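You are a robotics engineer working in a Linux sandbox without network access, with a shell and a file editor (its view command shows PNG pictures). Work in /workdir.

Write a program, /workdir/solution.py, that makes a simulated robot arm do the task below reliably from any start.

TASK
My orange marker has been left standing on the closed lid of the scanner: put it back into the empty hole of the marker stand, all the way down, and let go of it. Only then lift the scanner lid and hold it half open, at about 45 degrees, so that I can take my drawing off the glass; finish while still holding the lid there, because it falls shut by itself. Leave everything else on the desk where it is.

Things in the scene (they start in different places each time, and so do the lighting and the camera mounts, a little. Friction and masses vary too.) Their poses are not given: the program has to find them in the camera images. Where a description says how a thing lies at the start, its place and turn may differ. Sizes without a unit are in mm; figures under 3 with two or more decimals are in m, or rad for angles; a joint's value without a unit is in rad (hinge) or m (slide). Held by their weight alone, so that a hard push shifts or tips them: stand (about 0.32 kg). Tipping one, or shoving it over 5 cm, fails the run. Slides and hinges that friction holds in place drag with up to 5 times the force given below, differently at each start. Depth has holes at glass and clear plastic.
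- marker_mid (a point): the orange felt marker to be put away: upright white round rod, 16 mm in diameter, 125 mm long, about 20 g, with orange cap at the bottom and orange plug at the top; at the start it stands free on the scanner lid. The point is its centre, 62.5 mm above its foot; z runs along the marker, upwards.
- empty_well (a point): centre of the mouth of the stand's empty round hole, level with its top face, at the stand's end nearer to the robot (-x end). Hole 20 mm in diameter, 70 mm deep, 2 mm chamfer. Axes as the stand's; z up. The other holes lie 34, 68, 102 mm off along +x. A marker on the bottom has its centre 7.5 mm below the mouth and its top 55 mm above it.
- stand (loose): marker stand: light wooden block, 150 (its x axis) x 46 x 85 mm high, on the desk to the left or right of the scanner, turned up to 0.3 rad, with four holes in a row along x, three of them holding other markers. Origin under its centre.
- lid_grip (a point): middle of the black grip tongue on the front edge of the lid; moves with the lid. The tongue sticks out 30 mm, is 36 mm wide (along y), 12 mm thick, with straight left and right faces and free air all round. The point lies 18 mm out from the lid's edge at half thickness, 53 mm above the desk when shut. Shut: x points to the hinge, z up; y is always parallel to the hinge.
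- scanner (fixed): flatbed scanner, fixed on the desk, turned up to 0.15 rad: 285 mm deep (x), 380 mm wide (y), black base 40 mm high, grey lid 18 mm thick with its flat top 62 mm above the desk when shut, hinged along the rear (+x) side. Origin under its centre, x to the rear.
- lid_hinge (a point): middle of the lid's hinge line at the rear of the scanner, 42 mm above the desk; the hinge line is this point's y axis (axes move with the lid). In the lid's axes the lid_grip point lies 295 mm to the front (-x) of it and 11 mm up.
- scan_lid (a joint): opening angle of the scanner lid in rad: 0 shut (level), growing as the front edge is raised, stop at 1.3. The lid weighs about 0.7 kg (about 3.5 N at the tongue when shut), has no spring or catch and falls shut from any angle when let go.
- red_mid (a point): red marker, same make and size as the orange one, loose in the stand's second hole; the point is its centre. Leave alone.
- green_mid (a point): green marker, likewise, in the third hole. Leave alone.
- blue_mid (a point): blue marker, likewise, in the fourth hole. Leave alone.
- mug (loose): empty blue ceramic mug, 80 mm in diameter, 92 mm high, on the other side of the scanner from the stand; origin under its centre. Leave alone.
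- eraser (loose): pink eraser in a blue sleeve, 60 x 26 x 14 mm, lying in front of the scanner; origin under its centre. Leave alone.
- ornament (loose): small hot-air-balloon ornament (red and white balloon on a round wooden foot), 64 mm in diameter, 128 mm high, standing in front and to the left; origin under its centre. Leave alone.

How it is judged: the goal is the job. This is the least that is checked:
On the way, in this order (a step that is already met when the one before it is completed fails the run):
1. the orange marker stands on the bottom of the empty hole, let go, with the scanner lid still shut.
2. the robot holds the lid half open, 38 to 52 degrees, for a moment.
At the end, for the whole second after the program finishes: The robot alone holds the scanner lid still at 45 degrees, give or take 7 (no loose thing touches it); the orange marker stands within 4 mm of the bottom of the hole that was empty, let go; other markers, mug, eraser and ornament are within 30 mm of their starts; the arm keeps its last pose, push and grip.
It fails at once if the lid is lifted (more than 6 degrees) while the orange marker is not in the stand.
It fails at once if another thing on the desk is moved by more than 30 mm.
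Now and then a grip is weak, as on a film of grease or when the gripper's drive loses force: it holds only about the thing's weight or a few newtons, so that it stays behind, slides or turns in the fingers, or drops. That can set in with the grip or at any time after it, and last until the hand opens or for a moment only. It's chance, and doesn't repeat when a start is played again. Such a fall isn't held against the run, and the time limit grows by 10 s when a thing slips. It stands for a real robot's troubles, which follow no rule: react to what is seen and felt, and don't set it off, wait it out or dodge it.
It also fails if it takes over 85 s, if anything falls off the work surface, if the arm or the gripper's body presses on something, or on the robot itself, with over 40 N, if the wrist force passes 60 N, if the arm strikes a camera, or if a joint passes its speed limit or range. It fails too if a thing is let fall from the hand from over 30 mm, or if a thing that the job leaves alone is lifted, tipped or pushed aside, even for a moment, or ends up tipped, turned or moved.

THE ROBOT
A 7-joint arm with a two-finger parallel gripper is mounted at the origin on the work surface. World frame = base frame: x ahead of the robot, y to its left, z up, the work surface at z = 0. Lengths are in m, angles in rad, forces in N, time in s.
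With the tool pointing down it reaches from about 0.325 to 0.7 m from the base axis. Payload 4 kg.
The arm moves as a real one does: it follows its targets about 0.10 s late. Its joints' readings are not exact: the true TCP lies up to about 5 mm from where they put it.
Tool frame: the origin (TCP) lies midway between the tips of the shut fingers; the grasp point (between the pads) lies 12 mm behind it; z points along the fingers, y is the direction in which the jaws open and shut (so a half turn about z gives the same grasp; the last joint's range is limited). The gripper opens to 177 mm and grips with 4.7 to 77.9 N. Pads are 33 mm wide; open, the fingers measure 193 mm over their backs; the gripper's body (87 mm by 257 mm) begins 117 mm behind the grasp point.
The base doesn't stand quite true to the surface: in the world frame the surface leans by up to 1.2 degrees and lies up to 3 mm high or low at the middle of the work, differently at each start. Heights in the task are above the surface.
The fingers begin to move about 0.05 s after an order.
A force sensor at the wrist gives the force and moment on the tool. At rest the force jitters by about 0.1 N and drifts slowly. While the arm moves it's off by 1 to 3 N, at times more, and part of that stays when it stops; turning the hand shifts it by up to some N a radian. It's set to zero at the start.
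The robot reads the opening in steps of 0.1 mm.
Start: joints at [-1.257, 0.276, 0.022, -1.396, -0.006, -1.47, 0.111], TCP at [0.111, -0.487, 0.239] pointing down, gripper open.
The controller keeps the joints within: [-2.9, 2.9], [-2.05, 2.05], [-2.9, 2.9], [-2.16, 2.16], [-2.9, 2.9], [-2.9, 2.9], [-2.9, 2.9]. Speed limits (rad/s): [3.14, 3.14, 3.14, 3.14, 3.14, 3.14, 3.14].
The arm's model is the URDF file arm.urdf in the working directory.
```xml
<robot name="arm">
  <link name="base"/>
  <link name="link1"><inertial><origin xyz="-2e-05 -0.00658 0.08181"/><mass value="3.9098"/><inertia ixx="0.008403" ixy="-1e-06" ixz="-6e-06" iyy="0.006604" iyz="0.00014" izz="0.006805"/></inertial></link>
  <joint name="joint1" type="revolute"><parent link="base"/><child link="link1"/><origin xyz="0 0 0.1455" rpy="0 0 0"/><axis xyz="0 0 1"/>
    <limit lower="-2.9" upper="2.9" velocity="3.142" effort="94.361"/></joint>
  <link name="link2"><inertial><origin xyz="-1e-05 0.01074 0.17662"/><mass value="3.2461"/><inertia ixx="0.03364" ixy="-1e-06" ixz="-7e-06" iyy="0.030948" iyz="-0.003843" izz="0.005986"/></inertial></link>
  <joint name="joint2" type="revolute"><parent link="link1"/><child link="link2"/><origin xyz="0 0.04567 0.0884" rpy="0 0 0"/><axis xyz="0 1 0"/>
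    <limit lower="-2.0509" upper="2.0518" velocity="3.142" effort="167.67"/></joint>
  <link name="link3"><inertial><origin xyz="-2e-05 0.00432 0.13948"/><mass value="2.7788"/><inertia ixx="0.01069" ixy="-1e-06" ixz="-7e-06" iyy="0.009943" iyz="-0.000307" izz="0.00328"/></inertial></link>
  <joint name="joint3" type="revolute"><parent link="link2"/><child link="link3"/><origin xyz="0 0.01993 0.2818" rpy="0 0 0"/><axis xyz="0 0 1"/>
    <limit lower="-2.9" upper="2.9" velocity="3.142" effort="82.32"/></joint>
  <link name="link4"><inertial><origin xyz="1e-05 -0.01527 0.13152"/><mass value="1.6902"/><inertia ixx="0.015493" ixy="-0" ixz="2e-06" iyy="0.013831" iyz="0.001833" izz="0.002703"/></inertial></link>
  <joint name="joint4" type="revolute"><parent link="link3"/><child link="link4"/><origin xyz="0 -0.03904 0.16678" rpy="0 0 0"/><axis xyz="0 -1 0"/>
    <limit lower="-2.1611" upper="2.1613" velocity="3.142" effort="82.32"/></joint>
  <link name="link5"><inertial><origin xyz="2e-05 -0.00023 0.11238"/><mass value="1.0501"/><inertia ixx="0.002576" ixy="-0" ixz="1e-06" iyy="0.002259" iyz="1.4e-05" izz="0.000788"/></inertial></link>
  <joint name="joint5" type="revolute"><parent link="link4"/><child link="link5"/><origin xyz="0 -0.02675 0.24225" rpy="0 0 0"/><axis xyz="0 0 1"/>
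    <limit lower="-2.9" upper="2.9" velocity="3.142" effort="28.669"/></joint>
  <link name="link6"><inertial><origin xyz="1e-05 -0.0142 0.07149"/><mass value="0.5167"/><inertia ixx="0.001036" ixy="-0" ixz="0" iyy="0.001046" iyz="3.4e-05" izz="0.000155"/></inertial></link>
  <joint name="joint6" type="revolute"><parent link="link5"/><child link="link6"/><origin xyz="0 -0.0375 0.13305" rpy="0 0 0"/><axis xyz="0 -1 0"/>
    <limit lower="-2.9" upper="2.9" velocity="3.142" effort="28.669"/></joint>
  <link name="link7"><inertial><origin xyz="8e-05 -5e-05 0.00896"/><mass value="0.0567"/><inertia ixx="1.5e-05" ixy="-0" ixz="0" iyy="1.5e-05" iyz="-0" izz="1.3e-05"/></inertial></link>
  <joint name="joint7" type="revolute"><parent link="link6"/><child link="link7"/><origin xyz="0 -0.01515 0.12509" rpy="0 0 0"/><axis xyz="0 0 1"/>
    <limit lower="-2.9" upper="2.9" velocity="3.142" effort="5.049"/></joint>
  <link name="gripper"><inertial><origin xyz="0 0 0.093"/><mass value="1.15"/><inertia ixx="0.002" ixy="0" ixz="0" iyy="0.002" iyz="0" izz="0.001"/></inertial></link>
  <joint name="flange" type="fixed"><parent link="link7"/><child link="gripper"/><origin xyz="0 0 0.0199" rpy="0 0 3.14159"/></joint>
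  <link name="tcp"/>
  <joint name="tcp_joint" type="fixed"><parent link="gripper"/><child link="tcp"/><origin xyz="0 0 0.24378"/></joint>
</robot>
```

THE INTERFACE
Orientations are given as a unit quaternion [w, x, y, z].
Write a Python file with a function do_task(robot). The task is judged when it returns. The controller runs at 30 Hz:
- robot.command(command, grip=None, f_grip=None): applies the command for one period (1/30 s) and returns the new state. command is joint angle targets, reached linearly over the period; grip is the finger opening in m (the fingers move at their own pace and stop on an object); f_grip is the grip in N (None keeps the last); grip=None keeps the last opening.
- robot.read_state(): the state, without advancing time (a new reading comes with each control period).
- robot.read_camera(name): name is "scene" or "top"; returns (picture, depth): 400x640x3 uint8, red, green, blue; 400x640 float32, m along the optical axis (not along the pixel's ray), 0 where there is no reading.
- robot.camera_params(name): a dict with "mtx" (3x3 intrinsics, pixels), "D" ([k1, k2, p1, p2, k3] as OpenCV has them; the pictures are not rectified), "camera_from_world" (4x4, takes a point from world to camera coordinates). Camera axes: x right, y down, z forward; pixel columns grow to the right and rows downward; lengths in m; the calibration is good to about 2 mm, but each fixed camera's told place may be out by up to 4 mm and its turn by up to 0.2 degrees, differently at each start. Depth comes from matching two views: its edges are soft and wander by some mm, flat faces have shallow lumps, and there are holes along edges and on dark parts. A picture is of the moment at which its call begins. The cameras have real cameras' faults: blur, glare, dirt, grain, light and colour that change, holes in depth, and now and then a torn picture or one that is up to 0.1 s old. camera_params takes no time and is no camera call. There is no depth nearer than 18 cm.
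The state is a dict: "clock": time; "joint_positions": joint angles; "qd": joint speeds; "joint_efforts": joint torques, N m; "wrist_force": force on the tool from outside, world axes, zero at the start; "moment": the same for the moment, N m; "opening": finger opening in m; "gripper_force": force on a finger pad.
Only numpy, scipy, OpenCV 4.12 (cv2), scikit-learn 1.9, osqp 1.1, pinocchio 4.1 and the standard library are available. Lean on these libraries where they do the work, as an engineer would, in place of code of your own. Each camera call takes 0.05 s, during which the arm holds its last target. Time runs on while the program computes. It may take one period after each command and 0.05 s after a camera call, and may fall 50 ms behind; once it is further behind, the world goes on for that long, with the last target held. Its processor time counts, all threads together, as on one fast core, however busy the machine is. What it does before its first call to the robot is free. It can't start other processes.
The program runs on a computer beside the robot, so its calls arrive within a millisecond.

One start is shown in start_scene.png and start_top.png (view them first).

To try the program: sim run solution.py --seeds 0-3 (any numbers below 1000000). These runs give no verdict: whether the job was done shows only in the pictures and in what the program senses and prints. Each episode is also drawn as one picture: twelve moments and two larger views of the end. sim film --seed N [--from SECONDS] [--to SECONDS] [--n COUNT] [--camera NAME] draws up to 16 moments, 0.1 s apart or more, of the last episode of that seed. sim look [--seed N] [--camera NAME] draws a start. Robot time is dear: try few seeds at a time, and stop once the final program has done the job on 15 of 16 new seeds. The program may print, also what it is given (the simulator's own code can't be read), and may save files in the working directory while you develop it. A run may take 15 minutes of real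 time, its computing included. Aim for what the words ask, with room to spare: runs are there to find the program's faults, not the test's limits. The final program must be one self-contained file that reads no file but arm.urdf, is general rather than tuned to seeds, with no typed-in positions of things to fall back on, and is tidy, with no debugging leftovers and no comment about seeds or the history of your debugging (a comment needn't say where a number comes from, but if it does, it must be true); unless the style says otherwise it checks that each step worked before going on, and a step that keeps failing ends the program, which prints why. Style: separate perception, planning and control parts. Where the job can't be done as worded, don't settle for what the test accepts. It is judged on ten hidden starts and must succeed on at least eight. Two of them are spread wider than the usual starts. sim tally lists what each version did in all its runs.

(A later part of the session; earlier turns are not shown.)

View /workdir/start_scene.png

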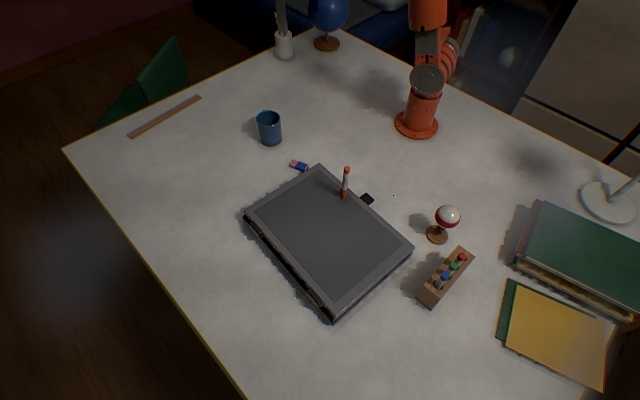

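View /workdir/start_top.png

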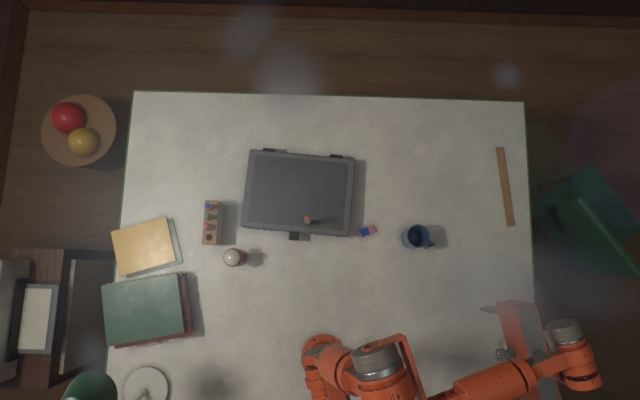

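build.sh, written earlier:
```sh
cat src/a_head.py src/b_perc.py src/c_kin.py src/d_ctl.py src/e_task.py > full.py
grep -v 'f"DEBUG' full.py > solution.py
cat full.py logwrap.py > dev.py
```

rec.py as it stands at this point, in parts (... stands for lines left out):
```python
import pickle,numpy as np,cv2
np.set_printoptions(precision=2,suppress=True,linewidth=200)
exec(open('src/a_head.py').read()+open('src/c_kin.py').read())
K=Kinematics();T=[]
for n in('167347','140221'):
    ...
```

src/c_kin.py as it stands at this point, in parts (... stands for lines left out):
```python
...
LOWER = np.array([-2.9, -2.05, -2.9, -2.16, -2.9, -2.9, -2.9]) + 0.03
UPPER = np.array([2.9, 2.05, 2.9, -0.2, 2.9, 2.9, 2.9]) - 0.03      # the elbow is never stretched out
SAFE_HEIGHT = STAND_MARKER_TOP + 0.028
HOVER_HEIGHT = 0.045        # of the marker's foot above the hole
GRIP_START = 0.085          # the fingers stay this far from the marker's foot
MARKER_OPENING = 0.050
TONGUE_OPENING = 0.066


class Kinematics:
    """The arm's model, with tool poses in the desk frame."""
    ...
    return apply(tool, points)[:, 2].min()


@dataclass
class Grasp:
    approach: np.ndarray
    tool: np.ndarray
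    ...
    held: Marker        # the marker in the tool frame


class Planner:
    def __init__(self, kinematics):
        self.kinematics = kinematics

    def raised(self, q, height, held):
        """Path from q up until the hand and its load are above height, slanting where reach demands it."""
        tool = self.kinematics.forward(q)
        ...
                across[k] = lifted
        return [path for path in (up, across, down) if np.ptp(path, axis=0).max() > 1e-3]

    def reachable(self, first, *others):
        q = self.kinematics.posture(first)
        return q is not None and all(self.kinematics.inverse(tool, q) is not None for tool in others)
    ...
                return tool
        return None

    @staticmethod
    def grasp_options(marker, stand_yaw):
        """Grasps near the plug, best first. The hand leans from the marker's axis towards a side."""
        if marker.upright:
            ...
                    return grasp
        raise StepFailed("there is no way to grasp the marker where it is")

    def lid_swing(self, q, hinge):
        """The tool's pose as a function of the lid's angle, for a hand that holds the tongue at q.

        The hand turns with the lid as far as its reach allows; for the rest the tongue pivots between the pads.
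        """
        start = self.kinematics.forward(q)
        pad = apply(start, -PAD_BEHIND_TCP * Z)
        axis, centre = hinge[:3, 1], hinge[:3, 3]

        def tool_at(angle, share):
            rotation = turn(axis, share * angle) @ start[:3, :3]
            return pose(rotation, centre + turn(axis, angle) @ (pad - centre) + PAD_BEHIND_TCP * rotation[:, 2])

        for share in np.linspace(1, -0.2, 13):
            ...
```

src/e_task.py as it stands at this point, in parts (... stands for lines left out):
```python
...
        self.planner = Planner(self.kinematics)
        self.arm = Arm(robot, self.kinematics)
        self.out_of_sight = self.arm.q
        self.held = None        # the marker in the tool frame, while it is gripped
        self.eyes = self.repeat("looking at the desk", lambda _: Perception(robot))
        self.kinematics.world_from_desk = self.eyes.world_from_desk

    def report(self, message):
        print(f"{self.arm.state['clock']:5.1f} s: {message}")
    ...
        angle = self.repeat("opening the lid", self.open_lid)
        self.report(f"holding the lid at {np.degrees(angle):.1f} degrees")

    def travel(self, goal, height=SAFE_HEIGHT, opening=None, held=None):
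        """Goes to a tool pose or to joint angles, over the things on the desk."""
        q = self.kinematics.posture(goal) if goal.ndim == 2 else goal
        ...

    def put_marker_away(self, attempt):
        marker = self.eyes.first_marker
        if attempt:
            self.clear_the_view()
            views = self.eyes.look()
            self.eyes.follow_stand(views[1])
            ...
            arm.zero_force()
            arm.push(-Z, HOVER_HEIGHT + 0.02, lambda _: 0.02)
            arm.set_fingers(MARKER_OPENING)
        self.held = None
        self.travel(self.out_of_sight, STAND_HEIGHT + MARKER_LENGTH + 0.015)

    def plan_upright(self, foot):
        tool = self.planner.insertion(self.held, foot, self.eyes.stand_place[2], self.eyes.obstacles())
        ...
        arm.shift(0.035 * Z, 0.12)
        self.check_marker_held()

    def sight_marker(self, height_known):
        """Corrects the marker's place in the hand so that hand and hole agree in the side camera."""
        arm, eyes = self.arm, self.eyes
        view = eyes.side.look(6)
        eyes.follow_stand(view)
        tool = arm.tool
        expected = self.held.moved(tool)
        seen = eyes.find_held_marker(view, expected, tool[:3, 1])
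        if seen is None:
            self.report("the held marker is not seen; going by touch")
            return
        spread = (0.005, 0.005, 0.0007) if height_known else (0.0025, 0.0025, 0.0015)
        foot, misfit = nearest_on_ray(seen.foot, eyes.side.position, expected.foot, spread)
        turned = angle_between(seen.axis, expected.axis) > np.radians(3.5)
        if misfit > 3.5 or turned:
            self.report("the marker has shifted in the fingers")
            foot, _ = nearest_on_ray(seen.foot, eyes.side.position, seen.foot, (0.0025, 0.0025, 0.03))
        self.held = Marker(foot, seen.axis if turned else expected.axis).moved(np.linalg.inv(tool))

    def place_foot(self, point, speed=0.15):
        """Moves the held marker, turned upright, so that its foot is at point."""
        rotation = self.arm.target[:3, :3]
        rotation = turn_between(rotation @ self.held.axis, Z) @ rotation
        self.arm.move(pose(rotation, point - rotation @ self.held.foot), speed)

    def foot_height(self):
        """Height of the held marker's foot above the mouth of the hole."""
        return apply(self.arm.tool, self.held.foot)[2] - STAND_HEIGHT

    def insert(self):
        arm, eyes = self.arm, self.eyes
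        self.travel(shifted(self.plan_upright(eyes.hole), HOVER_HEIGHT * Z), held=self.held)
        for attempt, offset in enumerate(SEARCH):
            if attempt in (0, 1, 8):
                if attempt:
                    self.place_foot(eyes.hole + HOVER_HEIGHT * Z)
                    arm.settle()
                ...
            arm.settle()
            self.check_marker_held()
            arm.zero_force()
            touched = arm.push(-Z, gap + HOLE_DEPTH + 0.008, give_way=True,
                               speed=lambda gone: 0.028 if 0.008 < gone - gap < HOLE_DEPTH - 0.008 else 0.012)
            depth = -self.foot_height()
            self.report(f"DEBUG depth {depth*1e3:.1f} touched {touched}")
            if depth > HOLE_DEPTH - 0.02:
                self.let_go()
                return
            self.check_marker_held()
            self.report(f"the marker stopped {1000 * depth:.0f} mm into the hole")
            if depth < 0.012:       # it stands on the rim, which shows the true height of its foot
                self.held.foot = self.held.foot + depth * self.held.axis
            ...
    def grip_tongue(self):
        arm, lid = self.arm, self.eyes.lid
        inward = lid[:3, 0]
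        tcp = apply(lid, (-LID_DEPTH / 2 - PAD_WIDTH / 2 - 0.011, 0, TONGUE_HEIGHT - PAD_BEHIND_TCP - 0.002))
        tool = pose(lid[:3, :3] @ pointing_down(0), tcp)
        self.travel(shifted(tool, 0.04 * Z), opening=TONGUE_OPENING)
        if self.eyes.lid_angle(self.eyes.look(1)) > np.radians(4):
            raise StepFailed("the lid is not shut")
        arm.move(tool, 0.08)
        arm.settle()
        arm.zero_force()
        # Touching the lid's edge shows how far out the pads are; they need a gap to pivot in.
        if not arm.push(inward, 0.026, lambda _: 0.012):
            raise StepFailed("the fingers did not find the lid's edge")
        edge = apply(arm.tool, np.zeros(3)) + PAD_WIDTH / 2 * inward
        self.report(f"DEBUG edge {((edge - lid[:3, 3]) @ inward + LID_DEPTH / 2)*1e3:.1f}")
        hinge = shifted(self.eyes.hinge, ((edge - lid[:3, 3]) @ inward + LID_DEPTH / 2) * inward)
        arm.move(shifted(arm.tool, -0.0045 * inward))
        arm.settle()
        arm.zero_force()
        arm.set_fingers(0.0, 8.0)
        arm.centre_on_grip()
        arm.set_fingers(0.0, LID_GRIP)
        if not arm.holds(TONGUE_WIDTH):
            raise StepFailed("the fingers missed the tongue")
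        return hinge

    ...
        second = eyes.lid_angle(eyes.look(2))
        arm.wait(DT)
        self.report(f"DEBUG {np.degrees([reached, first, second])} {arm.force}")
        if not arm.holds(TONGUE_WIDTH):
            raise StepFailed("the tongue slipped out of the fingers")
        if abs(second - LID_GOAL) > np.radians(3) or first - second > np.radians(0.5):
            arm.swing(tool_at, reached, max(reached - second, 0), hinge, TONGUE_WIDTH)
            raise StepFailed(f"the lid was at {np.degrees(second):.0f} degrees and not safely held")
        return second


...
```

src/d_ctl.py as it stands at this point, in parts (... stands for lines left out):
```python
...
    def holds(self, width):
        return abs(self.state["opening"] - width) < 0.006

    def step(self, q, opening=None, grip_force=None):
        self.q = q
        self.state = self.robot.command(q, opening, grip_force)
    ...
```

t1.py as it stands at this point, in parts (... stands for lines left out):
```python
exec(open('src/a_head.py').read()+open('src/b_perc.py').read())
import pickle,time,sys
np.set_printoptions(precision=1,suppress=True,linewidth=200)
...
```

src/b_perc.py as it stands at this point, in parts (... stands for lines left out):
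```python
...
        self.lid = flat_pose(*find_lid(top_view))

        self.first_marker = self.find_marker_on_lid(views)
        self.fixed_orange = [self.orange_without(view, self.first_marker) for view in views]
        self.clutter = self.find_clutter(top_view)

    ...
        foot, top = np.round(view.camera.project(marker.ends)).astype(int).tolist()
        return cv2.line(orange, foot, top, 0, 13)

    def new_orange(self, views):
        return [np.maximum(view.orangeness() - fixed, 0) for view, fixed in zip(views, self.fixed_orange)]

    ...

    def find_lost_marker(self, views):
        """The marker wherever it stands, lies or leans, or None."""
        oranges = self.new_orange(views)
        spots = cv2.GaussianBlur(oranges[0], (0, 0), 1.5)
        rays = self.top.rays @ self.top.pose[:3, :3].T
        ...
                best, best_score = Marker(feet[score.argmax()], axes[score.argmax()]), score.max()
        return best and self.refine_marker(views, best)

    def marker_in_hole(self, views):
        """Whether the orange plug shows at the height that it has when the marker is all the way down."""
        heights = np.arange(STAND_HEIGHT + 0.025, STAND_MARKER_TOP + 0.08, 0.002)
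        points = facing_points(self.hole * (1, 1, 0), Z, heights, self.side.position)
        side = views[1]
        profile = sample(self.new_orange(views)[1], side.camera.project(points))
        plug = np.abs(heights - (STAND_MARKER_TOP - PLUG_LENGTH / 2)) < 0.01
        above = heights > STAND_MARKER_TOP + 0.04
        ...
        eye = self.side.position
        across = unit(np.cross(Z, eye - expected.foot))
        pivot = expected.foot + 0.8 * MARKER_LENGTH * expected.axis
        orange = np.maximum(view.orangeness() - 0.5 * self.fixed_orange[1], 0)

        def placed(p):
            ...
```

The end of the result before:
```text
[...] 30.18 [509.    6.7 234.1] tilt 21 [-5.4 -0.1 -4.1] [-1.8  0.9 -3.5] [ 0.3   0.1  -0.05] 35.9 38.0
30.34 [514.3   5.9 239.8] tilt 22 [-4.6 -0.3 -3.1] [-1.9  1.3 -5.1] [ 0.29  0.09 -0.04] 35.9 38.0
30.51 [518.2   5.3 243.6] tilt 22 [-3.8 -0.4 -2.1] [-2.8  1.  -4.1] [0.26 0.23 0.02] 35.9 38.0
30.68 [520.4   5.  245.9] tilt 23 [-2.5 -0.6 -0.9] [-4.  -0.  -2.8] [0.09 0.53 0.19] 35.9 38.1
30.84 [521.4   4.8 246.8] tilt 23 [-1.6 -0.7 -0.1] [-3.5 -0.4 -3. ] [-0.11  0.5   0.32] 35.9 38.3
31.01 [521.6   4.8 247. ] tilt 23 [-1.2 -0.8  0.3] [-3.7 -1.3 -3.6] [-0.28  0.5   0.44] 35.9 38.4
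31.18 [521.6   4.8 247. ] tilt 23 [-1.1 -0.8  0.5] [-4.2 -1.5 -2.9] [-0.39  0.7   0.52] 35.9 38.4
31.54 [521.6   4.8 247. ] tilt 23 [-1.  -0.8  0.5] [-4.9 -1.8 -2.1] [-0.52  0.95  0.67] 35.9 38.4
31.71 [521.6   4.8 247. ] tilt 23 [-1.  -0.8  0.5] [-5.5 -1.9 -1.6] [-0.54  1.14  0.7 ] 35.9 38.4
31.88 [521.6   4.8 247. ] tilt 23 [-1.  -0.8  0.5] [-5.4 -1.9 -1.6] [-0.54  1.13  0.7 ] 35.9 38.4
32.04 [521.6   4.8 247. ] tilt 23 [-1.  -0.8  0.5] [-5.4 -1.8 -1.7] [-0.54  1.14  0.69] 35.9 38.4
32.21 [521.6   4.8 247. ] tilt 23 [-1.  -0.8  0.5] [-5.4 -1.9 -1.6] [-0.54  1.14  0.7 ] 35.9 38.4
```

```bash
cd /workdir; python3 - <<'E'
def edit(f,*pairs):
    p=open(f).read()
    for a,b in pairs:
        assert a in p,a
        p=p.replace(a,b)
    open(f,'w').write(p)
edit('src/c_kin.py',("TONGUE_OPENING = 0.066\n","TONGUE_OPENING = 0.066\nEDGE_GAP = 0.0065           # between the pads and the lid's edge, for the tongue to pivot in\n"),
("        pad = apply(start, -PAD_BEHIND_TCP * Z)\n","""        # The pivot is the middle of the patch where pads and tongue overlap.
        pivot = (PAD_WIDTH - TONGUE_LENGTH + EDGE_GAP) / 2 * X - PAD_BEHIND_TCP * Z
        pad = apply(start, pivot)
"""),("(pad - centre) + PAD_BEHIND_TCP * rotation[:, 2])","(pad - centre) - rotation @ pivot)"))
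edit('src/e_task.py',("-0.0045 * inward","-EDGE_GAP * inward"),("PAD_BEHIND_TCP - 0.002","PAD_BEHIND_TCP - 0.001"),("shows how far out the pads are; they need a gap to pivot in.","shows where the pads really are along the tongue."))
E
sh build.sh; cat > drop.py <<'E'

def setup(L):
    st=dict(t=None,n=0);delay=0.2+(L.key%97)/97*3.6
    def hook(g,f):
        s=L.read_state()
        if st['t'] is None and f==MARKER_GRIP: st['t']=s['clock']
        if st['t'] is not None and s['clock']>st['t']+delay and st['n']<12:
            st['n']+=1
            if st['n']==1: print('   TEST drop at %.1f'%s['clock'])
            return (0.019 if st['n']<12 else 0.0),f
        return g,f
    L.hook=hook
E
cat dev.py drop.py > dev_drop.py; sim run dev_drop.py --seeds 4-9
```

```text
seed 4: ran (36.72 s, 0.58 s of it while the program computed)
  peaks (forces smoothed over 0.04 s; joint_speed as a share of its limit): {'wrist_N': 8.28, 'joint_speed': 0.33}
  printed:
       TEST drop at 6.2
       seen [ -1.3   0.6 -24.9] tilt 0.2 restand [ 0.8 -0.2  5.9]
     11.1 s: the marker has shifted in the fingers
     13.3 s: DEBUG depth -6.9 touched True
     13.3 s: the marker stopped -7 mm into the hole
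       seen [-0.2  0.1  4. ] tilt 0.0 restand [-0.  -0.   1.7]
     20.9 s: DEBUG depth 69.5 touched True
     22.5 s: the marker is in the stand
     28.6 s: DEBUG edge 3.8
     35.3 s: DEBUG [45.    45.678 45.723] [-5.01  -0.052 -0.852]
     35.3 s: holding the lid at 45.7 degrees
    end 35.3 log/101470.pkl
seed 5: ran (17.08 s, 0.98 s of it while the program computed)
  peaks (forces smoothed over 0.04 s; joint_speed as a share of its limit): {'wrist_N': 1.65, 'joint_speed': 0.38}
  printed:
       TEST drop at 8.3
      9.2 s: putting the marker away: the marker is not in the fingers
       lost Marker(foot=array([0.456, 0.125, 0.008]), axis=array([-0.929,  0.369,  0.   ]))
     12.9 s: putting the marker away: there is no way to grasp the marker where it is
       lost Marker(foot=array([0.457, 0.125, 0.008]), axis=array([-0.932,  0.362,  0.   ]))
     13.9 s: putting the marker away: there is no way to grasp the marker where it is
       lost Marker(foot=array([0.457, 0.124, 0.008]), axis=array([-0.93 ,  0.367,  0.   ]))
     14.9 s: putting the marker away: there is no way to grasp the marker where it is
    Giving up: putting the marker away failed 4 times, the last time because there is no way to grasp the marker where it is.
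    end 15.8 log/043133.pkl
seed 6: ran (41.94 s, 0.61 s of it while the program computed)
  peaks (forces smoothed over 0.04 s; joint_speed as a share of its limit): {'wrist_N': 7.79, 'joint_speed': 0.35}
  printed:
       TEST drop at 6.9
      7.7 s: putting the marker away: the marker is not in the fingers
       lost Marker(foot=array([0.512, 0.136, 0.062]), axis=array([0., 0., 1.]))
       seen [0.4 0.  4.2] tilt 0.2 restand [ 0.2  0.1 -0.1]
     26.4 s: DEBUG depth 70.0 touched True
     28.3 s: the marker is in the stand
     33.9 s: DEBUG edge -0.2
     40.6 s: DEBUG [45.    45.711 45.688] [-5.337 -1.486 -0.466]
     40.6 s: holding the lid at 45.7 degrees
    end 40.6 log/110698.pkl
seed 7: ran (48.98 s, 0.62 s of it while the program computed)
  peaks (forces smoothed over 0.04 s; joint_speed as a share of its limit): {'wrist_N': 7.24, 'joint_speed': 0.55}
  printed:
       TEST drop at 7.8
      9.7 s: putting the marker away: the marker is not in the fingers
       lost Marker(foot=array([0.567, 0.015, 0.07 ]), axis=array([ 0.002, -1.   ,  0.   ]))
       seen [-4.   2.7  2.3] tilt 0.0 restand [ 0.2 -0.2  2.9]
     32.6 s: DEBUG depth 68.4 touched True
     34.5 s: the marker is in the stand
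     41.0 s: DEBUG edge 0.1
     47.6 s: DEBUG [45.    45.112 45.102] [-4.743 -0.294  0.201]
     47.6 s: holding the lid at 45.1 degrees
    end 47.6 log/053595.pkl
seed 8: ran (30.86 s, 0.39 s of it while the program computed)
  peaks (forces smoothed over 0.04 s; joint_speed as a share of its limit): {'wrist_N': 8.42, 'joint_speed': 0.39}
  printed:
       TEST drop at 9.4
       seen [-21.8  -2.6 -33.4] tilt 9.5 restand [-0.2  0.5 -6.5]
     10.1 s: the marker has shifted in the fingers
     11.6 s: putting the marker away: the marker is not in the fingers
     15.7 s: the marker is in the stand
     22.4 s: DEBUG edge -1.4
     29.6 s: DEBUG [45.    45.032 45.021] [-4.857 -1.637 -1.078]
     29.6 s: holding the lid at 45.0 degrees
    end 29.6 log/283717.pkl
seed 9: ran (16.97 s, 0.5 s of it while the program computed)
  peaks (forces smoothed over 0.04 s; joint_speed as a share of its limit): {'wrist_N': 1.49, 'joint_speed': 0.36}
  printed:
       TEST drop at 8.7
      9.6 s: putting the marker away: the marker is not in the fingers
       lost None
     13.3 s: putting the marker away: the marker is nowhere to be seen
       lost None
     14.1 s: putting the marker away: the marker is nowhere to be seen
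       lost None
     15.0 s: putting the marker away: the marker is nowhere to be seen
    Giving up: putting the marker away failed 4 times, the last time because the marker is nowhere to be seen.
    end 15.7 log/151213.pkl
seed 4 drawn, picture: /workdir/pics/film_24_4.png
seed 5 drawn, picture: /workdir/pics/film_24_5.png
seed 6 drawn, picture: /workdir/pics/film_24_6.png
seed 7 drawn, picture: /workdir/pics/film_24_7.png
seed 8 drawn, picture: /workdir/pics/film_24_8.png
seed 9 drawn, picture: /workdir/pics/film_24_9.png
6 run
```

View /workdir/pics/film_24_9.png

View /workdir/pics/film_24_5.png

View /workdir/pics/film_24_7.png

View /workdir/pics/film_24_8.png

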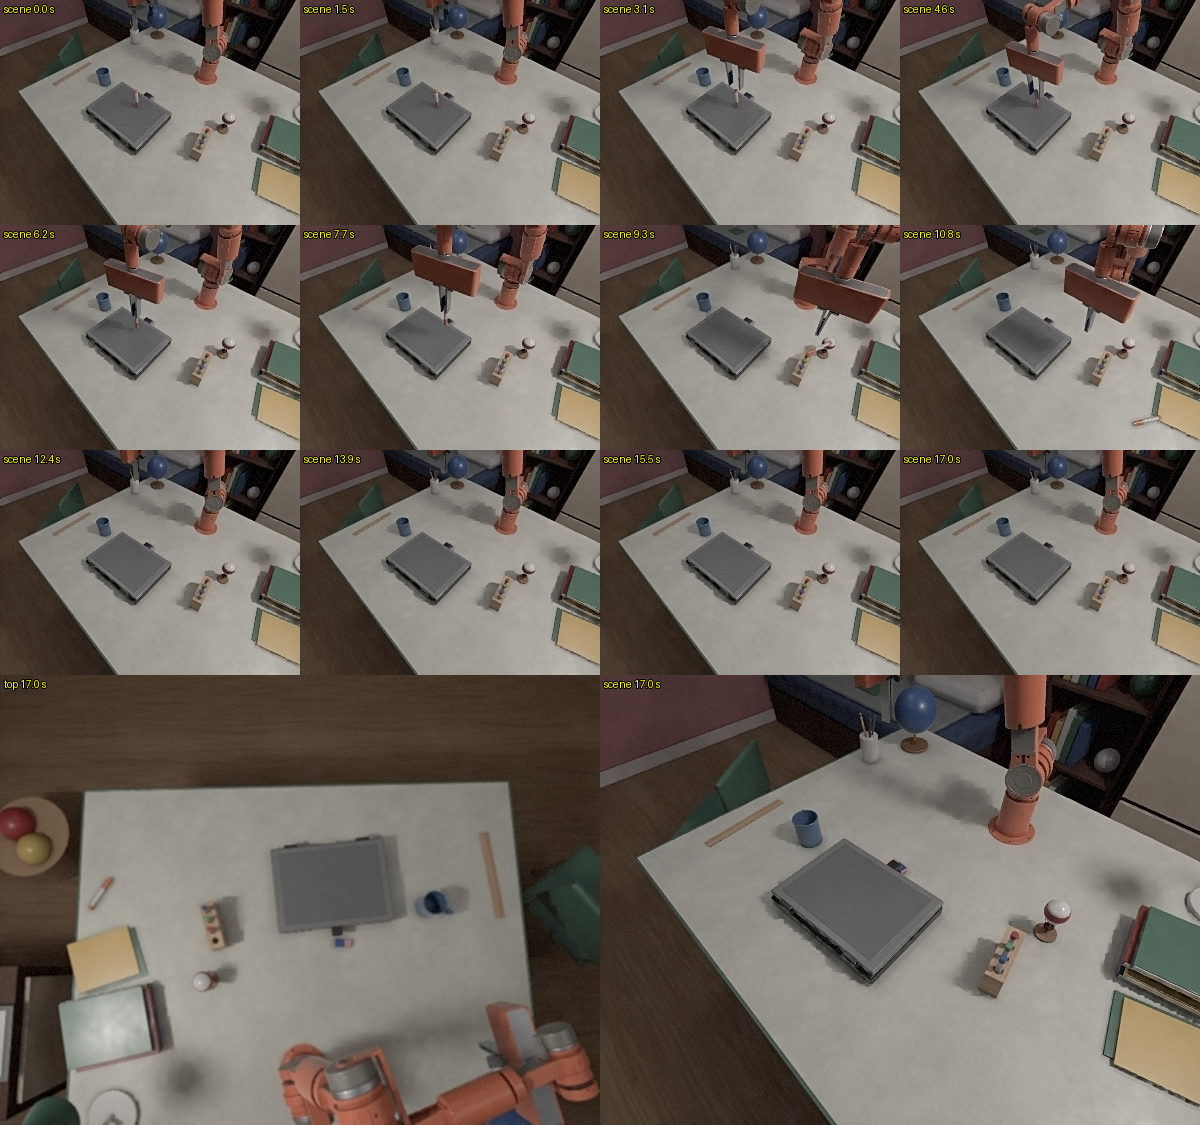

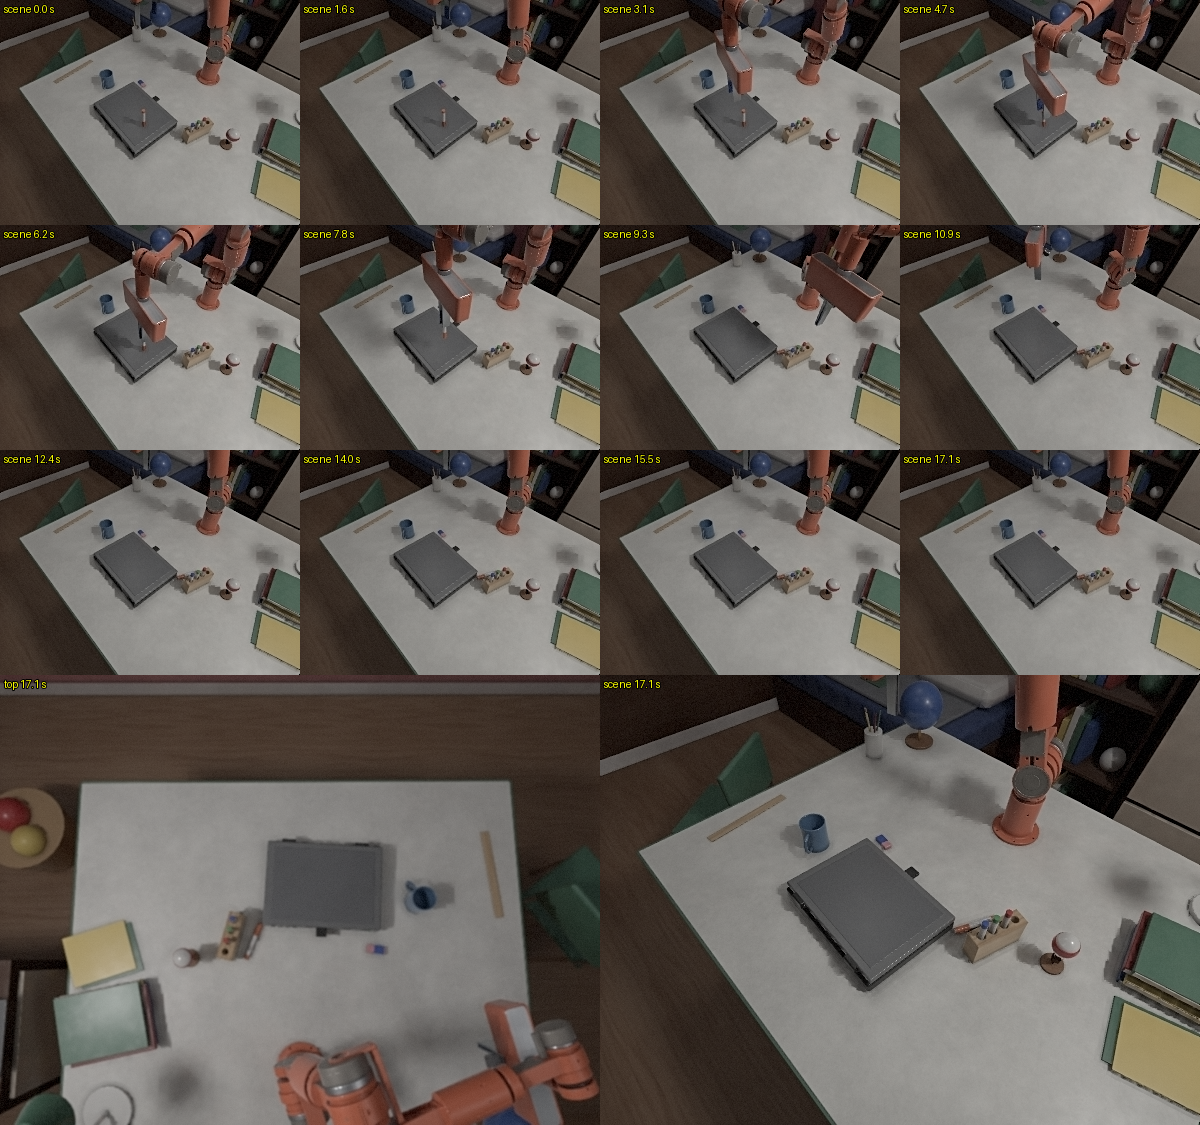

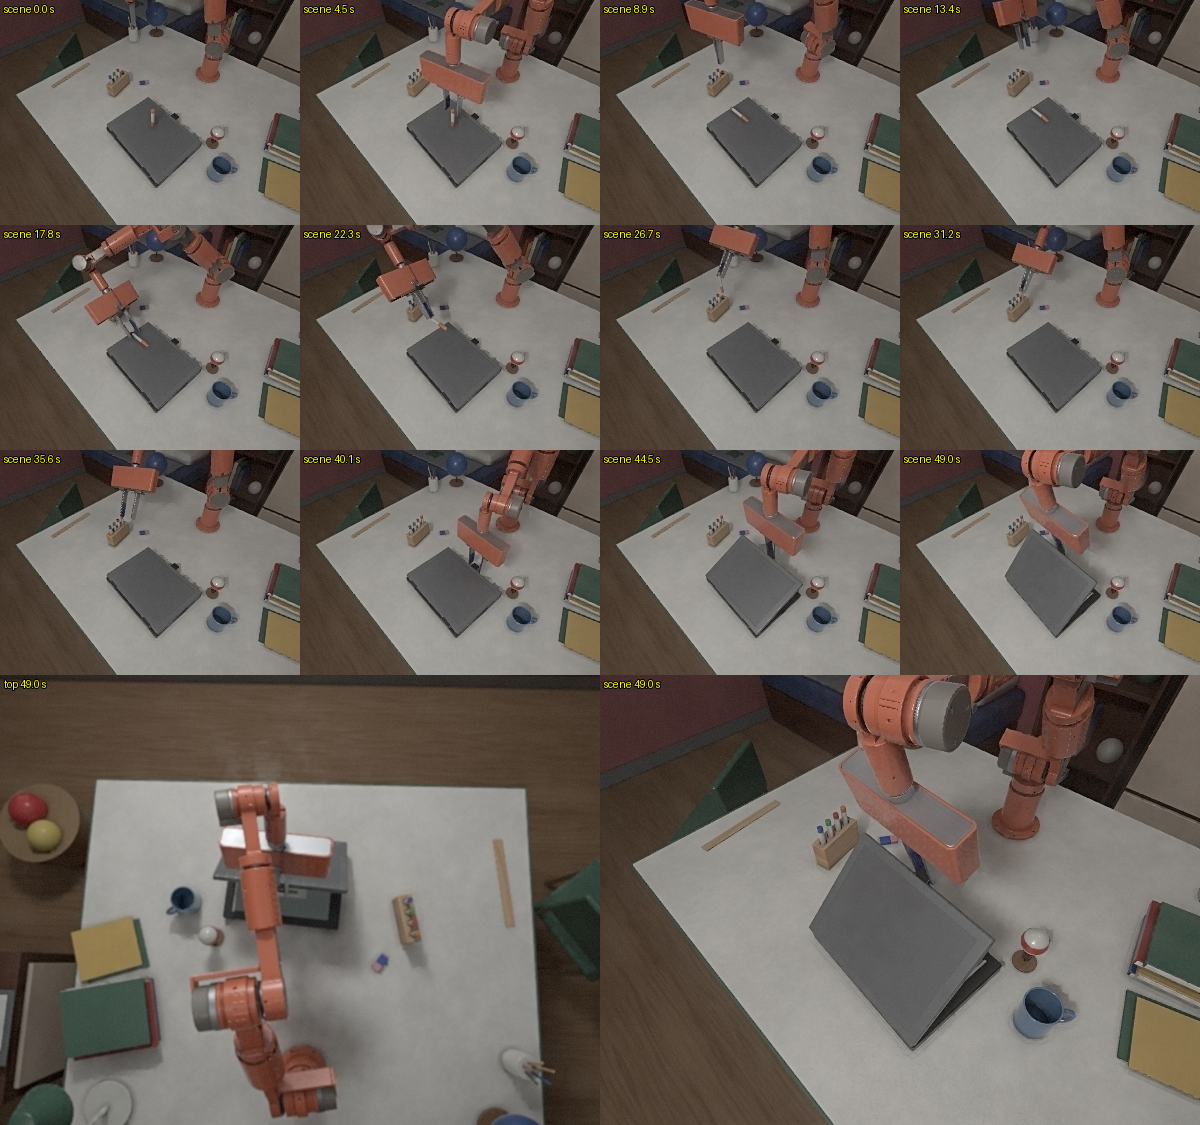

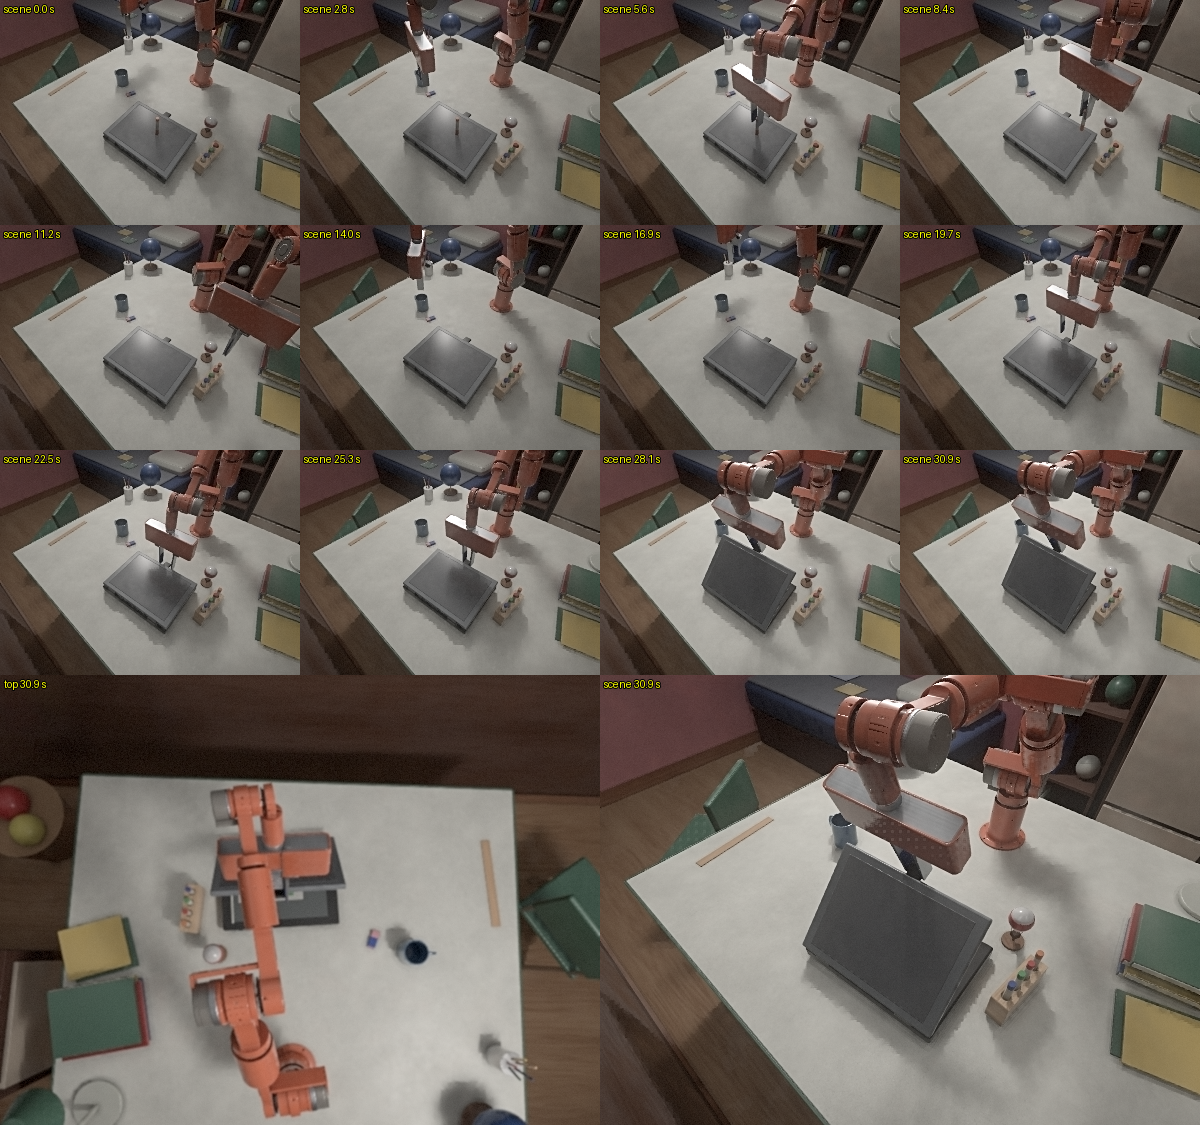

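```bash
cd /workdir; cat > ed.py <<'E'
def edit(f,*pairs):
    p=open(f).read()
    for a,b in pairs:
        if isinstance(a,tuple):
            i=p.index(a[0]);j=p.index(a[1],i) if a[1] else len(p);p=p[:i]+b+p[j:]
        else:
            assert a in p,a
            p=p.replace(a,b)
    open(f,'w').write(p)
E
python3 - <<'E'
from ed import edit
edit('src/c_kin.py',
("HOVER_HEIGHT =","LOW_HEIGHT = LID_TOP + 0.035\nHOVER_HEIGHT ="),
(("@dataclass\nclass Grasp","class Planner"),'''def around(points, centre, radius):
    """The points within radius of centre, and one far above so that there always is one."""
    return np.vstack([points[np.linalg.norm(points - centre, axis=1) < radius], centre + Z])


@dataclass
class Grasp:
    approach: np.ndarray
    tool: np.ndarray
    opening: float
    held: Marker        # the marker in the tool frame


def grasps_at(marker, side, lean, station):
    """Grasps with the hand leaning from the marker's axis towards side, the fingers ending at station."""
    # How far the fingers reach past the marker's axis; under a lying marker there is no room.
    overhang = MARKER_RADIUS - 0.001 if marker.flat else 0.013
    pointing = -np.cos(lean) * marker.axis - np.sin(lean) * side
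    jaws = np.cross(marker.axis, side)
    tcp = (marker.foot + (station + PAD_WIDTH / 2 * abs(np.sin(lean))) * marker.axis
           + (PAD_WIDTH / 2 * abs(np.cos(lean)) - overhang) * side)
    retreat = 0.04 * Z if marker.flat else -0.062 * pointing
    for flip in (1, -1):
        tool = pose(np.c_[np.cross(flip * jaws, pointing), flip * jaws, pointing], tcp)
        for opening in (0.050,) if marker.upright else (0.044, 0.030):
            yield Grasp(shifted(tool, retreat), tool, opening, marker.moved(np.linalg.inv(tool)))


def insertion_grasps(marker, stand_yaw):
    """Grasps near the plug that leave the rest of the marker free to enter the hole, best first."""
    if marker.upright:
        sides = [direction(stand_yaw + np.pi + swing) for swing in np.radians([0, 45, -45, 90, -90])]
        leans = np.radians([0, 12, -12, 25])
    else:
        above = unit(Z - marker.axis[2] * marker.axis)
        sides = [above] if marker.flat else [turn(marker.axis, a) @ above for a in (0, 0.5, -0.5)]
        slope = angle_between(marker.axis, Z)
        leans = [lean for lean in np.radians([0, 15, 30, 38, 45, 52, 60, 68]) if slope - lean < np.radians(61)]
        leans.sort(key=lambda lean: abs(lean - slope / 2))
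    for lean in leans:
        for side in sides:
            yield from grasps_at(marker, side, lean, GRIP_START)


def moving_grasps(marker):
    """Grasps from above that only serve to take a fallen marker elsewhere, best first."""
    above = unit(Z - marker.axis[2] * marker.axis)
    for lean in np.radians([90, 105, 75, 120, 135]):
        for station in (0.046, 0.025, 0.067, 0.005, 0.088):
            yield from grasps_at(marker, above, lean, station)


'''),
("MARKER_OPENING = 0.050\n",""),
("    def reachable(self",'''    def carrying_route(self, q, goal, held, obstacles):
        """A low route if that is free, so that a marker that slips does not fall far, or else a high one."""
        paths = self.route(q, goal, LOW_HEIGHT, held)
        obstacles = obstacles[obstacles[:, 2] > LID_TOP + 0.005]
        for q_on_way in np.concatenate(paths or [[q]]):
            tool = self.kinematics.forward(q_on_way)
            marker = held.moved(tool)
            along = np.clip((obstacles - marker.foot) @ marker.axis, 0, MARKER_LENGTH)
            gap = np.linalg.norm(obstacles - marker.foot - along[:, None] * marker.axis, axis=1).min()
            if min(gap - MARKER_RADIUS, clearance(tool, 2 * MARKER_RADIUS, obstacles)) < 0.014:
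                return self.route(q, goal, SAFE_HEIGHT, held)
        return paths

    def reachable(self'''),
(("    @staticmethod\n    def grasp_options","    def lid_swing"),'''    def choose_grasp(self, options, marker, obstacles, useful):
        """The first useful grasp that is within reach and clear of other things, or None."""
        # What the marker lies on is found by touch, so it does not count as an obstacle.
        floor = marker.foot[2] - 0.004 if marker.flat else 0
        near = around(obstacles[obstacles[:, 2] > floor], marker.ends.mean(0), 0.35)
        tight = None
        for grasp in options:
            if lowest_point(grasp.tool) < -0.001 or not self.reachable(
                    grasp.approach, shifted(grasp.tool, -0.01 * Z), shifted(grasp.tool, 0.04 * Z)):
                continue
            room = min(clearance(tool, grasp.opening, near) for tool in (grasp.tool, grasp.approach))
            if room > (0.006 if tight else 0) and useful(grasp):
                if room > 0.006:
                    return grasp
                tight = grasp
        return tight

    def grasp_for_insertion(self, marker, hole, stand_yaw, obstacles):
        near = around(obstacles, hole, 0.35)
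        return self.choose_grasp(insertion_grasps(marker, stand_yaw), marker, obstacles,
                                 lambda grasp: self.insertion(grasp.held, hole, stand_yaw, near) is not None)

    def grasp_for_moving(self, marker, lid, obstacles):
        return self.choose_grasp(moving_grasps(marker), marker, obstacles,
                                 lambda grasp: self.laying_down(grasp.held, lid) is not None)

    def laying_down(self, held, lid):
        """Tool pose that lays the marker on the lid, crosswise so that a leaning hand can reach it, or None."""
        middle = apply(lid, (-0.04, 0, LID_TOP + MARKER_RADIUS))
        up = unit(held.axis[2] * held.axis - Z)
        for axis in (lid[:3, 1], -lid[:3, 1]):
            rotation = np.c_[axis, Z, np.cross(axis, Z)] @ np.c_[held.axis, up, np.cross(held.axis, up)].T
            tool = pose(rotation, middle - rotation @ held.ends.mean(0))
            if self.reachable(shifted(tool, 0.11 * Z), shifted(tool, -0.02 * Z)):
                return tool
        return None

'''))
edit('src/d_ctl.py',
("    def step(self, q,",'''    def grips(self, width, grip_force):
        return self.holds(width) and self.state["gripper_force"] > grip_force / 2

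    def step(self, q,'''))
edit('src/e_task.py',
(("    def travel(self","    def sight_marker"),'''    def joints_for(self, tool):
        q = self.kinematics.posture(tool)
        if q is None:
            raise StepFailed("a pose is out of reach")
        return q

    def travel(self, goal, height=SAFE_HEIGHT, opening=None):
        """Takes the empty hand over the things on the desk to the joint angles goal."""
        for path in self.planner.route(self.arm.q, goal, height):
            self.arm.follow(path, 0.55, opening)
        self.arm.settle()

    # The marker

    def check_marker_held(self):
        if not self.arm.holds(2 * MARKER_RADIUS):
            raise StepFailed("the marker is not in the fingers")

    def carry(self, tool):
        for path in self.planner.carrying_route(self.arm.q, self.joints_for(tool), self.held,
                                                self.eyes.obstacles()):
            self.arm.follow(path, 0.27)
            self.check_marker_held()
        self.arm.settle()

    def put_marker_away(self, attempt):
        eyes = self.eyes
        marker = self.find_marker_again() if attempt else eyes.first_marker
        if marker is None:
            return
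        grasp = self.planner.grasp_for_insertion(marker, eyes.hole, eyes.stand_place[2], eyes.obstacles())
        if grasp is None:
            self.lay_on_lid(marker)
            raise StepFailed("the marker lay badly and had to be moved to the lid first")
        self.pick_up(marker, grasp)
        self.insert()
        if not eyes.marker_in_hole(eyes.side.look(4)):
            raise StepFailed("the marker is not seen in the hole")

    def find_marker_again(self):
        """Takes the arm out of sight and looks for the marker; returns None if it is in the hole."""
        arm, eyes = self.arm, self.eyes
        if self.held and arm.holds(2 * MARKER_RADIUS):
            self.set_down(self.plan_upright(apply(eyes.lid, (-0.05, 0, LID_TOP))))
        elif arm.state["gripper_force"] > 1 and not arm.holds(0):
            arm.set_fingers(arm.state["opening"] + 0.012)
        self.held = None
        self.travel(self.out_of_sight, STAND_HEIGHT + MARKER_LENGTH + 0.015)
        views = eyes.look()
        eyes.follow_stand(views[1])
        if eyes.marker_in_hole(views[1]):
            return None
        marker = eyes.find_lost_marker(views)
        if marker is None:
            raise StepFailed("the marker is nowhere to be seen within reach")
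        return marker

    def plan_upright(self, foot):
        tool = self.planner.insertion(self.held, foot, self.eyes.stand_place[2], self.eyes.obstacles())
        if tool is None:
            raise StepFailed("the marker cannot be brought upright as it lies in the fingers")
        return tool

    def lay_on_lid(self, marker):
        grasp = None if marker.upright else self.planner.grasp_for_moving(marker, self.eyes.lid,
                                                                          self.eyes.obstacles())
        if grasp is None:
            raise StepFailed("there is no way to grasp the marker where it is")
        self.pick_up(marker, grasp)
        self.set_down(self.planner.laying_down(self.held, self.eyes.lid))

    def set_down(self, tool):
        self.carry(shifted(tool, 0.03 * Z))
        self.arm.zero_force()
        self.arm.push(-Z, 0.045, lambda _: 0.02)
        self.let_go()

    def pick_up(self, marker, grasp):
        arm = self.arm
        self.travel(self.joints_for(grasp.approach), max(SAFE_HEIGHT, marker.ends[:, 2].max() + 0.022),
                    grasp.opening)
        if marker.flat:
            arm.move(shifted(grasp.tool, 0.018 * Z), 0.1)
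            arm.settle()
            arm.zero_force()
            if arm.push(-Z, 0.028, lambda _: 0.014):
                arm.move(shifted(arm.tool, 0.001 * Z))
        else:
            arm.move(grasp.tool, 0.12)
        arm.settle()
        # Closing in two stages keeps the first finger from knocking the marker away.
        arm.set_fingers(2 * MARKER_RADIUS + 0.012, 8.0)
        arm.set_fingers(0.0)
        arm.set_fingers(0.0, MARKER_GRIP)
        if not arm.grips(2 * MARKER_RADIUS, MARKER_GRIP):
            raise StepFailed("the fingers did not get a firm hold of the marker")
        self.held = grasp.held
        arm.shift(0.035 * Z, 0.12)
        self.check_marker_held()

'''),
(("    def sight_marker","    def place_foot"),'''    def sight_marker(self, height_known):
        """Corrects the marker's place in the hand so that hand and hole agree in the side camera.

        Says whether the marker has slid or turned in the fingers.
        """
        eyes = self.eyes
        view = eyes.side.look(6)
        self.arm.wait(DT)
        self.check_marker_held()
        eyes.follow_stand(view)
        tool = self.arm.tool
        expected = self.held.moved(tool)
        seen = eyes.find_held_marker(view, expected, tool[:3, 1])
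        if seen is None:
            self.report("the held marker is not seen; going by touch")
            return False
        spread = (0.005, 0.005, 0.0007) if height_known else (0.0025, 0.0025, 0.0015)
        foot, misfit = nearest_on_ray(seen.foot, eyes.side.position, expected.foot, spread)
        slipped = misfit > 3.5 or angle_between(seen.axis, expected.axis) > np.radians(3.5)
        if slipped:
            self.report("the marker has shifted in the fingers")
        self.held = (seen if slipped else Marker(foot, expected.axis)).moved(np.linalg.inv(tool))
        return slipped

    def aim(self, height_known):
        """Holds the marker over the hole and sights it, once more if it had shifted."""
        for _ in range(2):
            self.place_foot(self.eyes.hole + HOVER_HEIGHT * Z)
            self.arm.settle()
            if not self.sight_marker(height_known):
                break

'''),
("        self.travel(shifted(self.plan_upright(eyes.hole), HOVER_HEIGHT * Z), held=self.held)\n","        self.carry(shifted(self.plan_upright(eyes.hole), HOVER_HEIGHT * Z))\n"),
(("                if attempt:\n                    self.place_foot","            gap = "),"                self.aim(height_known=attempt > 0)\n"),
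("            touched = arm.push(-Z, gap + HOLE_DEPTH + 0.008, give_way=True,\n                               speed","            arm.push(-Z, gap + HOLE_DEPTH + 0.008, give_way=True,\n                     speed"),
(" touched {touched}",""),
("stopped {1000 * depth:.0f} mm into the hole","was stopped at a depth of {1000 * depth:.0f} mm"),
("        self.held = None\n        arm.shift((SAFE_HEIGHT + 0.015 - lowest_point(arm.target)) * Z, 0.15)\n","        self.held = None\n        for path in self.planner.route(arm.q, arm.q, SAFE_HEIGHT + 0.015)[:1]:\n            arm.follow(path, 0.15)\n"),
("self.travel(shifted(tool, 0.04 * Z), opening","self.travel(self.joints_for(shifted(tool, 0.04 * Z)), opening"),
('''        if not arm.holds(TONGUE_WIDTH):
            raise StepFailed("the fingers missed the tongue")''','''        if not arm.grips(TONGUE_WIDTH, LID_GRIP):
            raise StepFailed("the fingers did not get a firm hold of the tongue")'''),
(("        if abs(second - LID_GOAL)","        return second"),'''        # A lid that is lower than the hand went, or is sinking, has slid between the pads.
        sunk = abs(second - LID_GOAL) > np.radians(2.2 + attempt) or first - second > np.radians(0.25)
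        if sunk or not arm.grips(TONGUE_WIDTH, LID_GRIP):
            arm.swing(tool_at, reached, max(reached - second, 0), hinge, TONGUE_WIDTH)
            raise StepFailed(f"the lid was at {np.degrees(second):.0f} degrees and not safely held")
'''))
edit('src/e_task.py',("        for path in self.planner.route(arm.q, arm.q, SAFE_HEIGHT + 0.015)[:1]:\n            arm.follow(path, 0.15)\n","        arm.follow(self.planner.raised(arm.q, SAFE_HEIGHT + 0.015), 0.15)\n"))
edit('src/c_kin.py',("def raised(self, q, height, held):","def raised(self, q, height, held=None):"))
edit('src/b_perc.py',("def marker_in_hole(self, views):","def marker_in_hole(self, view):"),
("        side = views[1]\n        profile = sample(self.new_orange(views)[1], side.camera.project(points))","        profile = sample(self.new_orange(view), view.camera.project(points))"),
(("    def new_orange","    @staticmethod\n    def marker_evidence"),'''    def new_orange(self, view):
        return np.maximum(view.orangeness() - self.fixed_orange[view.camera], 0)

'''),
("oranges = self.new_orange(views)","oranges = [self.new_orange(view) for view in views]"),
("[self.orange_without(view, self.first_marker) for view in views]","{view.camera: self.orange_without(view, self.first_marker) for view in views}"),
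("self.fixed_orange[1]","self.fixed_orange[view.camera]"))
E
sh build.sh; cat dev.py drop.py > dev_drop.py; sim run dev_drop.py --seeds 5,9,10,11
```

```text
seed 5: ran (17.8 s, 1.1 s of it while the program computed)
  peaks (forces smoothed over 0.04 s; joint_speed as a share of its limit): {'wrist_N': 1.04, 'joint_speed': 0.38}
  printed:
       TEST drop at 8.4
      9.8 s: putting the marker away: the marker is not in the fingers
       lost Marker(foot=array([0.817, 0.171, 0.008]), axis=array([-0.023,  1.   ,  0.   ]))
     13.5 s: putting the marker away: there is no way to grasp the marker where it is
       lost Marker(foot=array([0.817, 0.171, 0.008]), axis=array([-0.023,  1.   ,  0.   ]))
     14.6 s: putting the marker away: there is no way to grasp the marker where it is
       lost Marker(foot=array([0.817, 0.171, 0.008]), axis=array([-0.023,  1.   ,  0.   ]))
     15.6 s: putting the marker away: there is no way to grasp the marker where it is
    Giving up: putting the marker away failed 4 times, the last time because there is no way to grasp the marker where it is.
    end 16.5 log/043133.pkl
seed 9: ran (86.02 s, 0.78 s of it while the program computed)
  peaks (forces smoothed over 0.04 s; joint_speed as a share of its limit): {'wrist_N': 16.16, 'joint_speed': 0.55}
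  printed:
       TEST drop at 8.7
      9.8 s: putting the marker away: the marker is not in the fingers
       lost Marker(foot=array([0.421, 0.073, 0.008]), axis=array([-0.726,  0.688,  0.   ]))
     31.1 s: putting the marker away: the marker lay badly and had to be moved to the lid first
       lost Marker(foot=array([ 0.532, -0.168,  0.07 ]), axis=array([-0.07 ,  0.998,  0.   ]))
       seen [-0.9  3.2  1.9] tilt 0.0 restand [ 0.2  0.4 -3.4]
     53.6 s: DEBUG depth 1.8
     53.6 s: the marker was stopped at a depth of 2 mm
       seen [-0.1 -0.3 -1.4] tilt 0.1 restand [-0.2  0.3 -5.1]
     57.5 s: DEBUG depth 0.3
     57.5 s: the marker was stopped at a depth of 0 mm
     59.7 s: DEBUG depth -0.4
     59.7 s: the marker was stopped at a depth of -0 mm
     62.0 s: DEBUG depth 0.0
     62.0 s: the marker was stopped at a depth of 0 mm
     64.0 s: DEBUG depth 0.0
     64.0 s: the marker was stopped at a depth of 0 mm
     69.5 s: DEBUG depth 69.6
     71.4 s: the marker is in the stand
     78.1 s: DEBUG edge -1.4
     84.6 s: DEBUG [45.    45.201 45.197] [-5.402  0.973 -1.171]
     84.6 s: holding the lid at 45.2 degrees
    end 84.6 log/151213.pkl
seed 10: ran (38.73 s, 0.53 s of it while the program computed)
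  peaks (forces smoothed over 0.04 s; joint_speed as a share of its limit): {'wrist_N': 7.35, 'joint_speed': 0.47}
  printed:
       TEST drop at 6.5
       seen [ -2.6   1.7 -31.2] tilt 0.0 restand [0.3 0.  6.1]
     12.8 s: the marker has shifted in the fingers
       seen [0.  0.1 0.5] tilt 0.1 restand [ 0.3 -0.   5.9]
     16.3 s: DEBUG depth -3.4
     16.3 s: the marker was stopped at a depth of -3 mm
       seen [ 0.8 -0.1  3.6] tilt 0.3 restand [ 0.3 -0.   5.9]
     23.9 s: DEBUG depth 69.2
     25.5 s: the marker is in the stand
     30.7 s: DEBUG edge 0.6
     37.4 s: DEBUG [45.    45.519 45.496] [-4.797  1.57  -0.197]
     37.4 s: holding the lid at 45.5 degrees
    end 37.4 log/206328.pkl
seed 11: ran (85.77 s, 1.03 s of it while the program computed)
  peaks (forces smoothed over 0.04 s; joint_speed as a share of its limit): {'wrist_N': 8.65, 'joint_speed': 0.55}
  printed:
       TEST drop at 8.0
      9.7 s: putting the marker away: the marker is not in the fingers
       lost Marker(foot=array([0.464, 0.283, 0.008]), axis=array([ 0.253, -0.968,  0.   ]))
     37.3 s: putting the marker away: the marker lay badly and had to be moved to the lid first
       lost Marker(foot=array([ 0.534, -0.103,  0.07 ]), axis=array([0.146, 0.989, 0.   ]))
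       seen [ 1.6 -0.6 16.7] tilt 1.4 restand [ 0.   0.8 14.2]
     58.7 s: the marker has shifted in the fingers
       seen [-0.2  0.2  0.6] tilt 0.2 restand [ 0.   0.8 14.6]
     62.1 s: DEBUG depth -10.0
     62.1 s: the marker was stopped at a depth of -10 mm
       seen [ 0.1 -0.3 10.2] tilt 0.1 restand [ 0.1  0.8 14.9]
     69.4 s: DEBUG depth 69.4
     71.3 s: the marker is in the stand
     77.7 s: DEBUG edge 2.0
     84.4 s: DEBUG [45.    44.788 44.782] [-5.239 -1.32   0.333]
     84.4 s: holding the lid at 44.8 degrees
    end 84.4 log/205805.pkl
seed 5 drawn, picture: /workdir/pics/film_28_5.png
seed 9 drawn, picture: /workdir/pics/film_28_9.png
seed 10 drawn, picture: /workdir/pics/film_28_10.png
seed 11 drawn, picture: /workdir/pics/film_28_11.png
4 run
```

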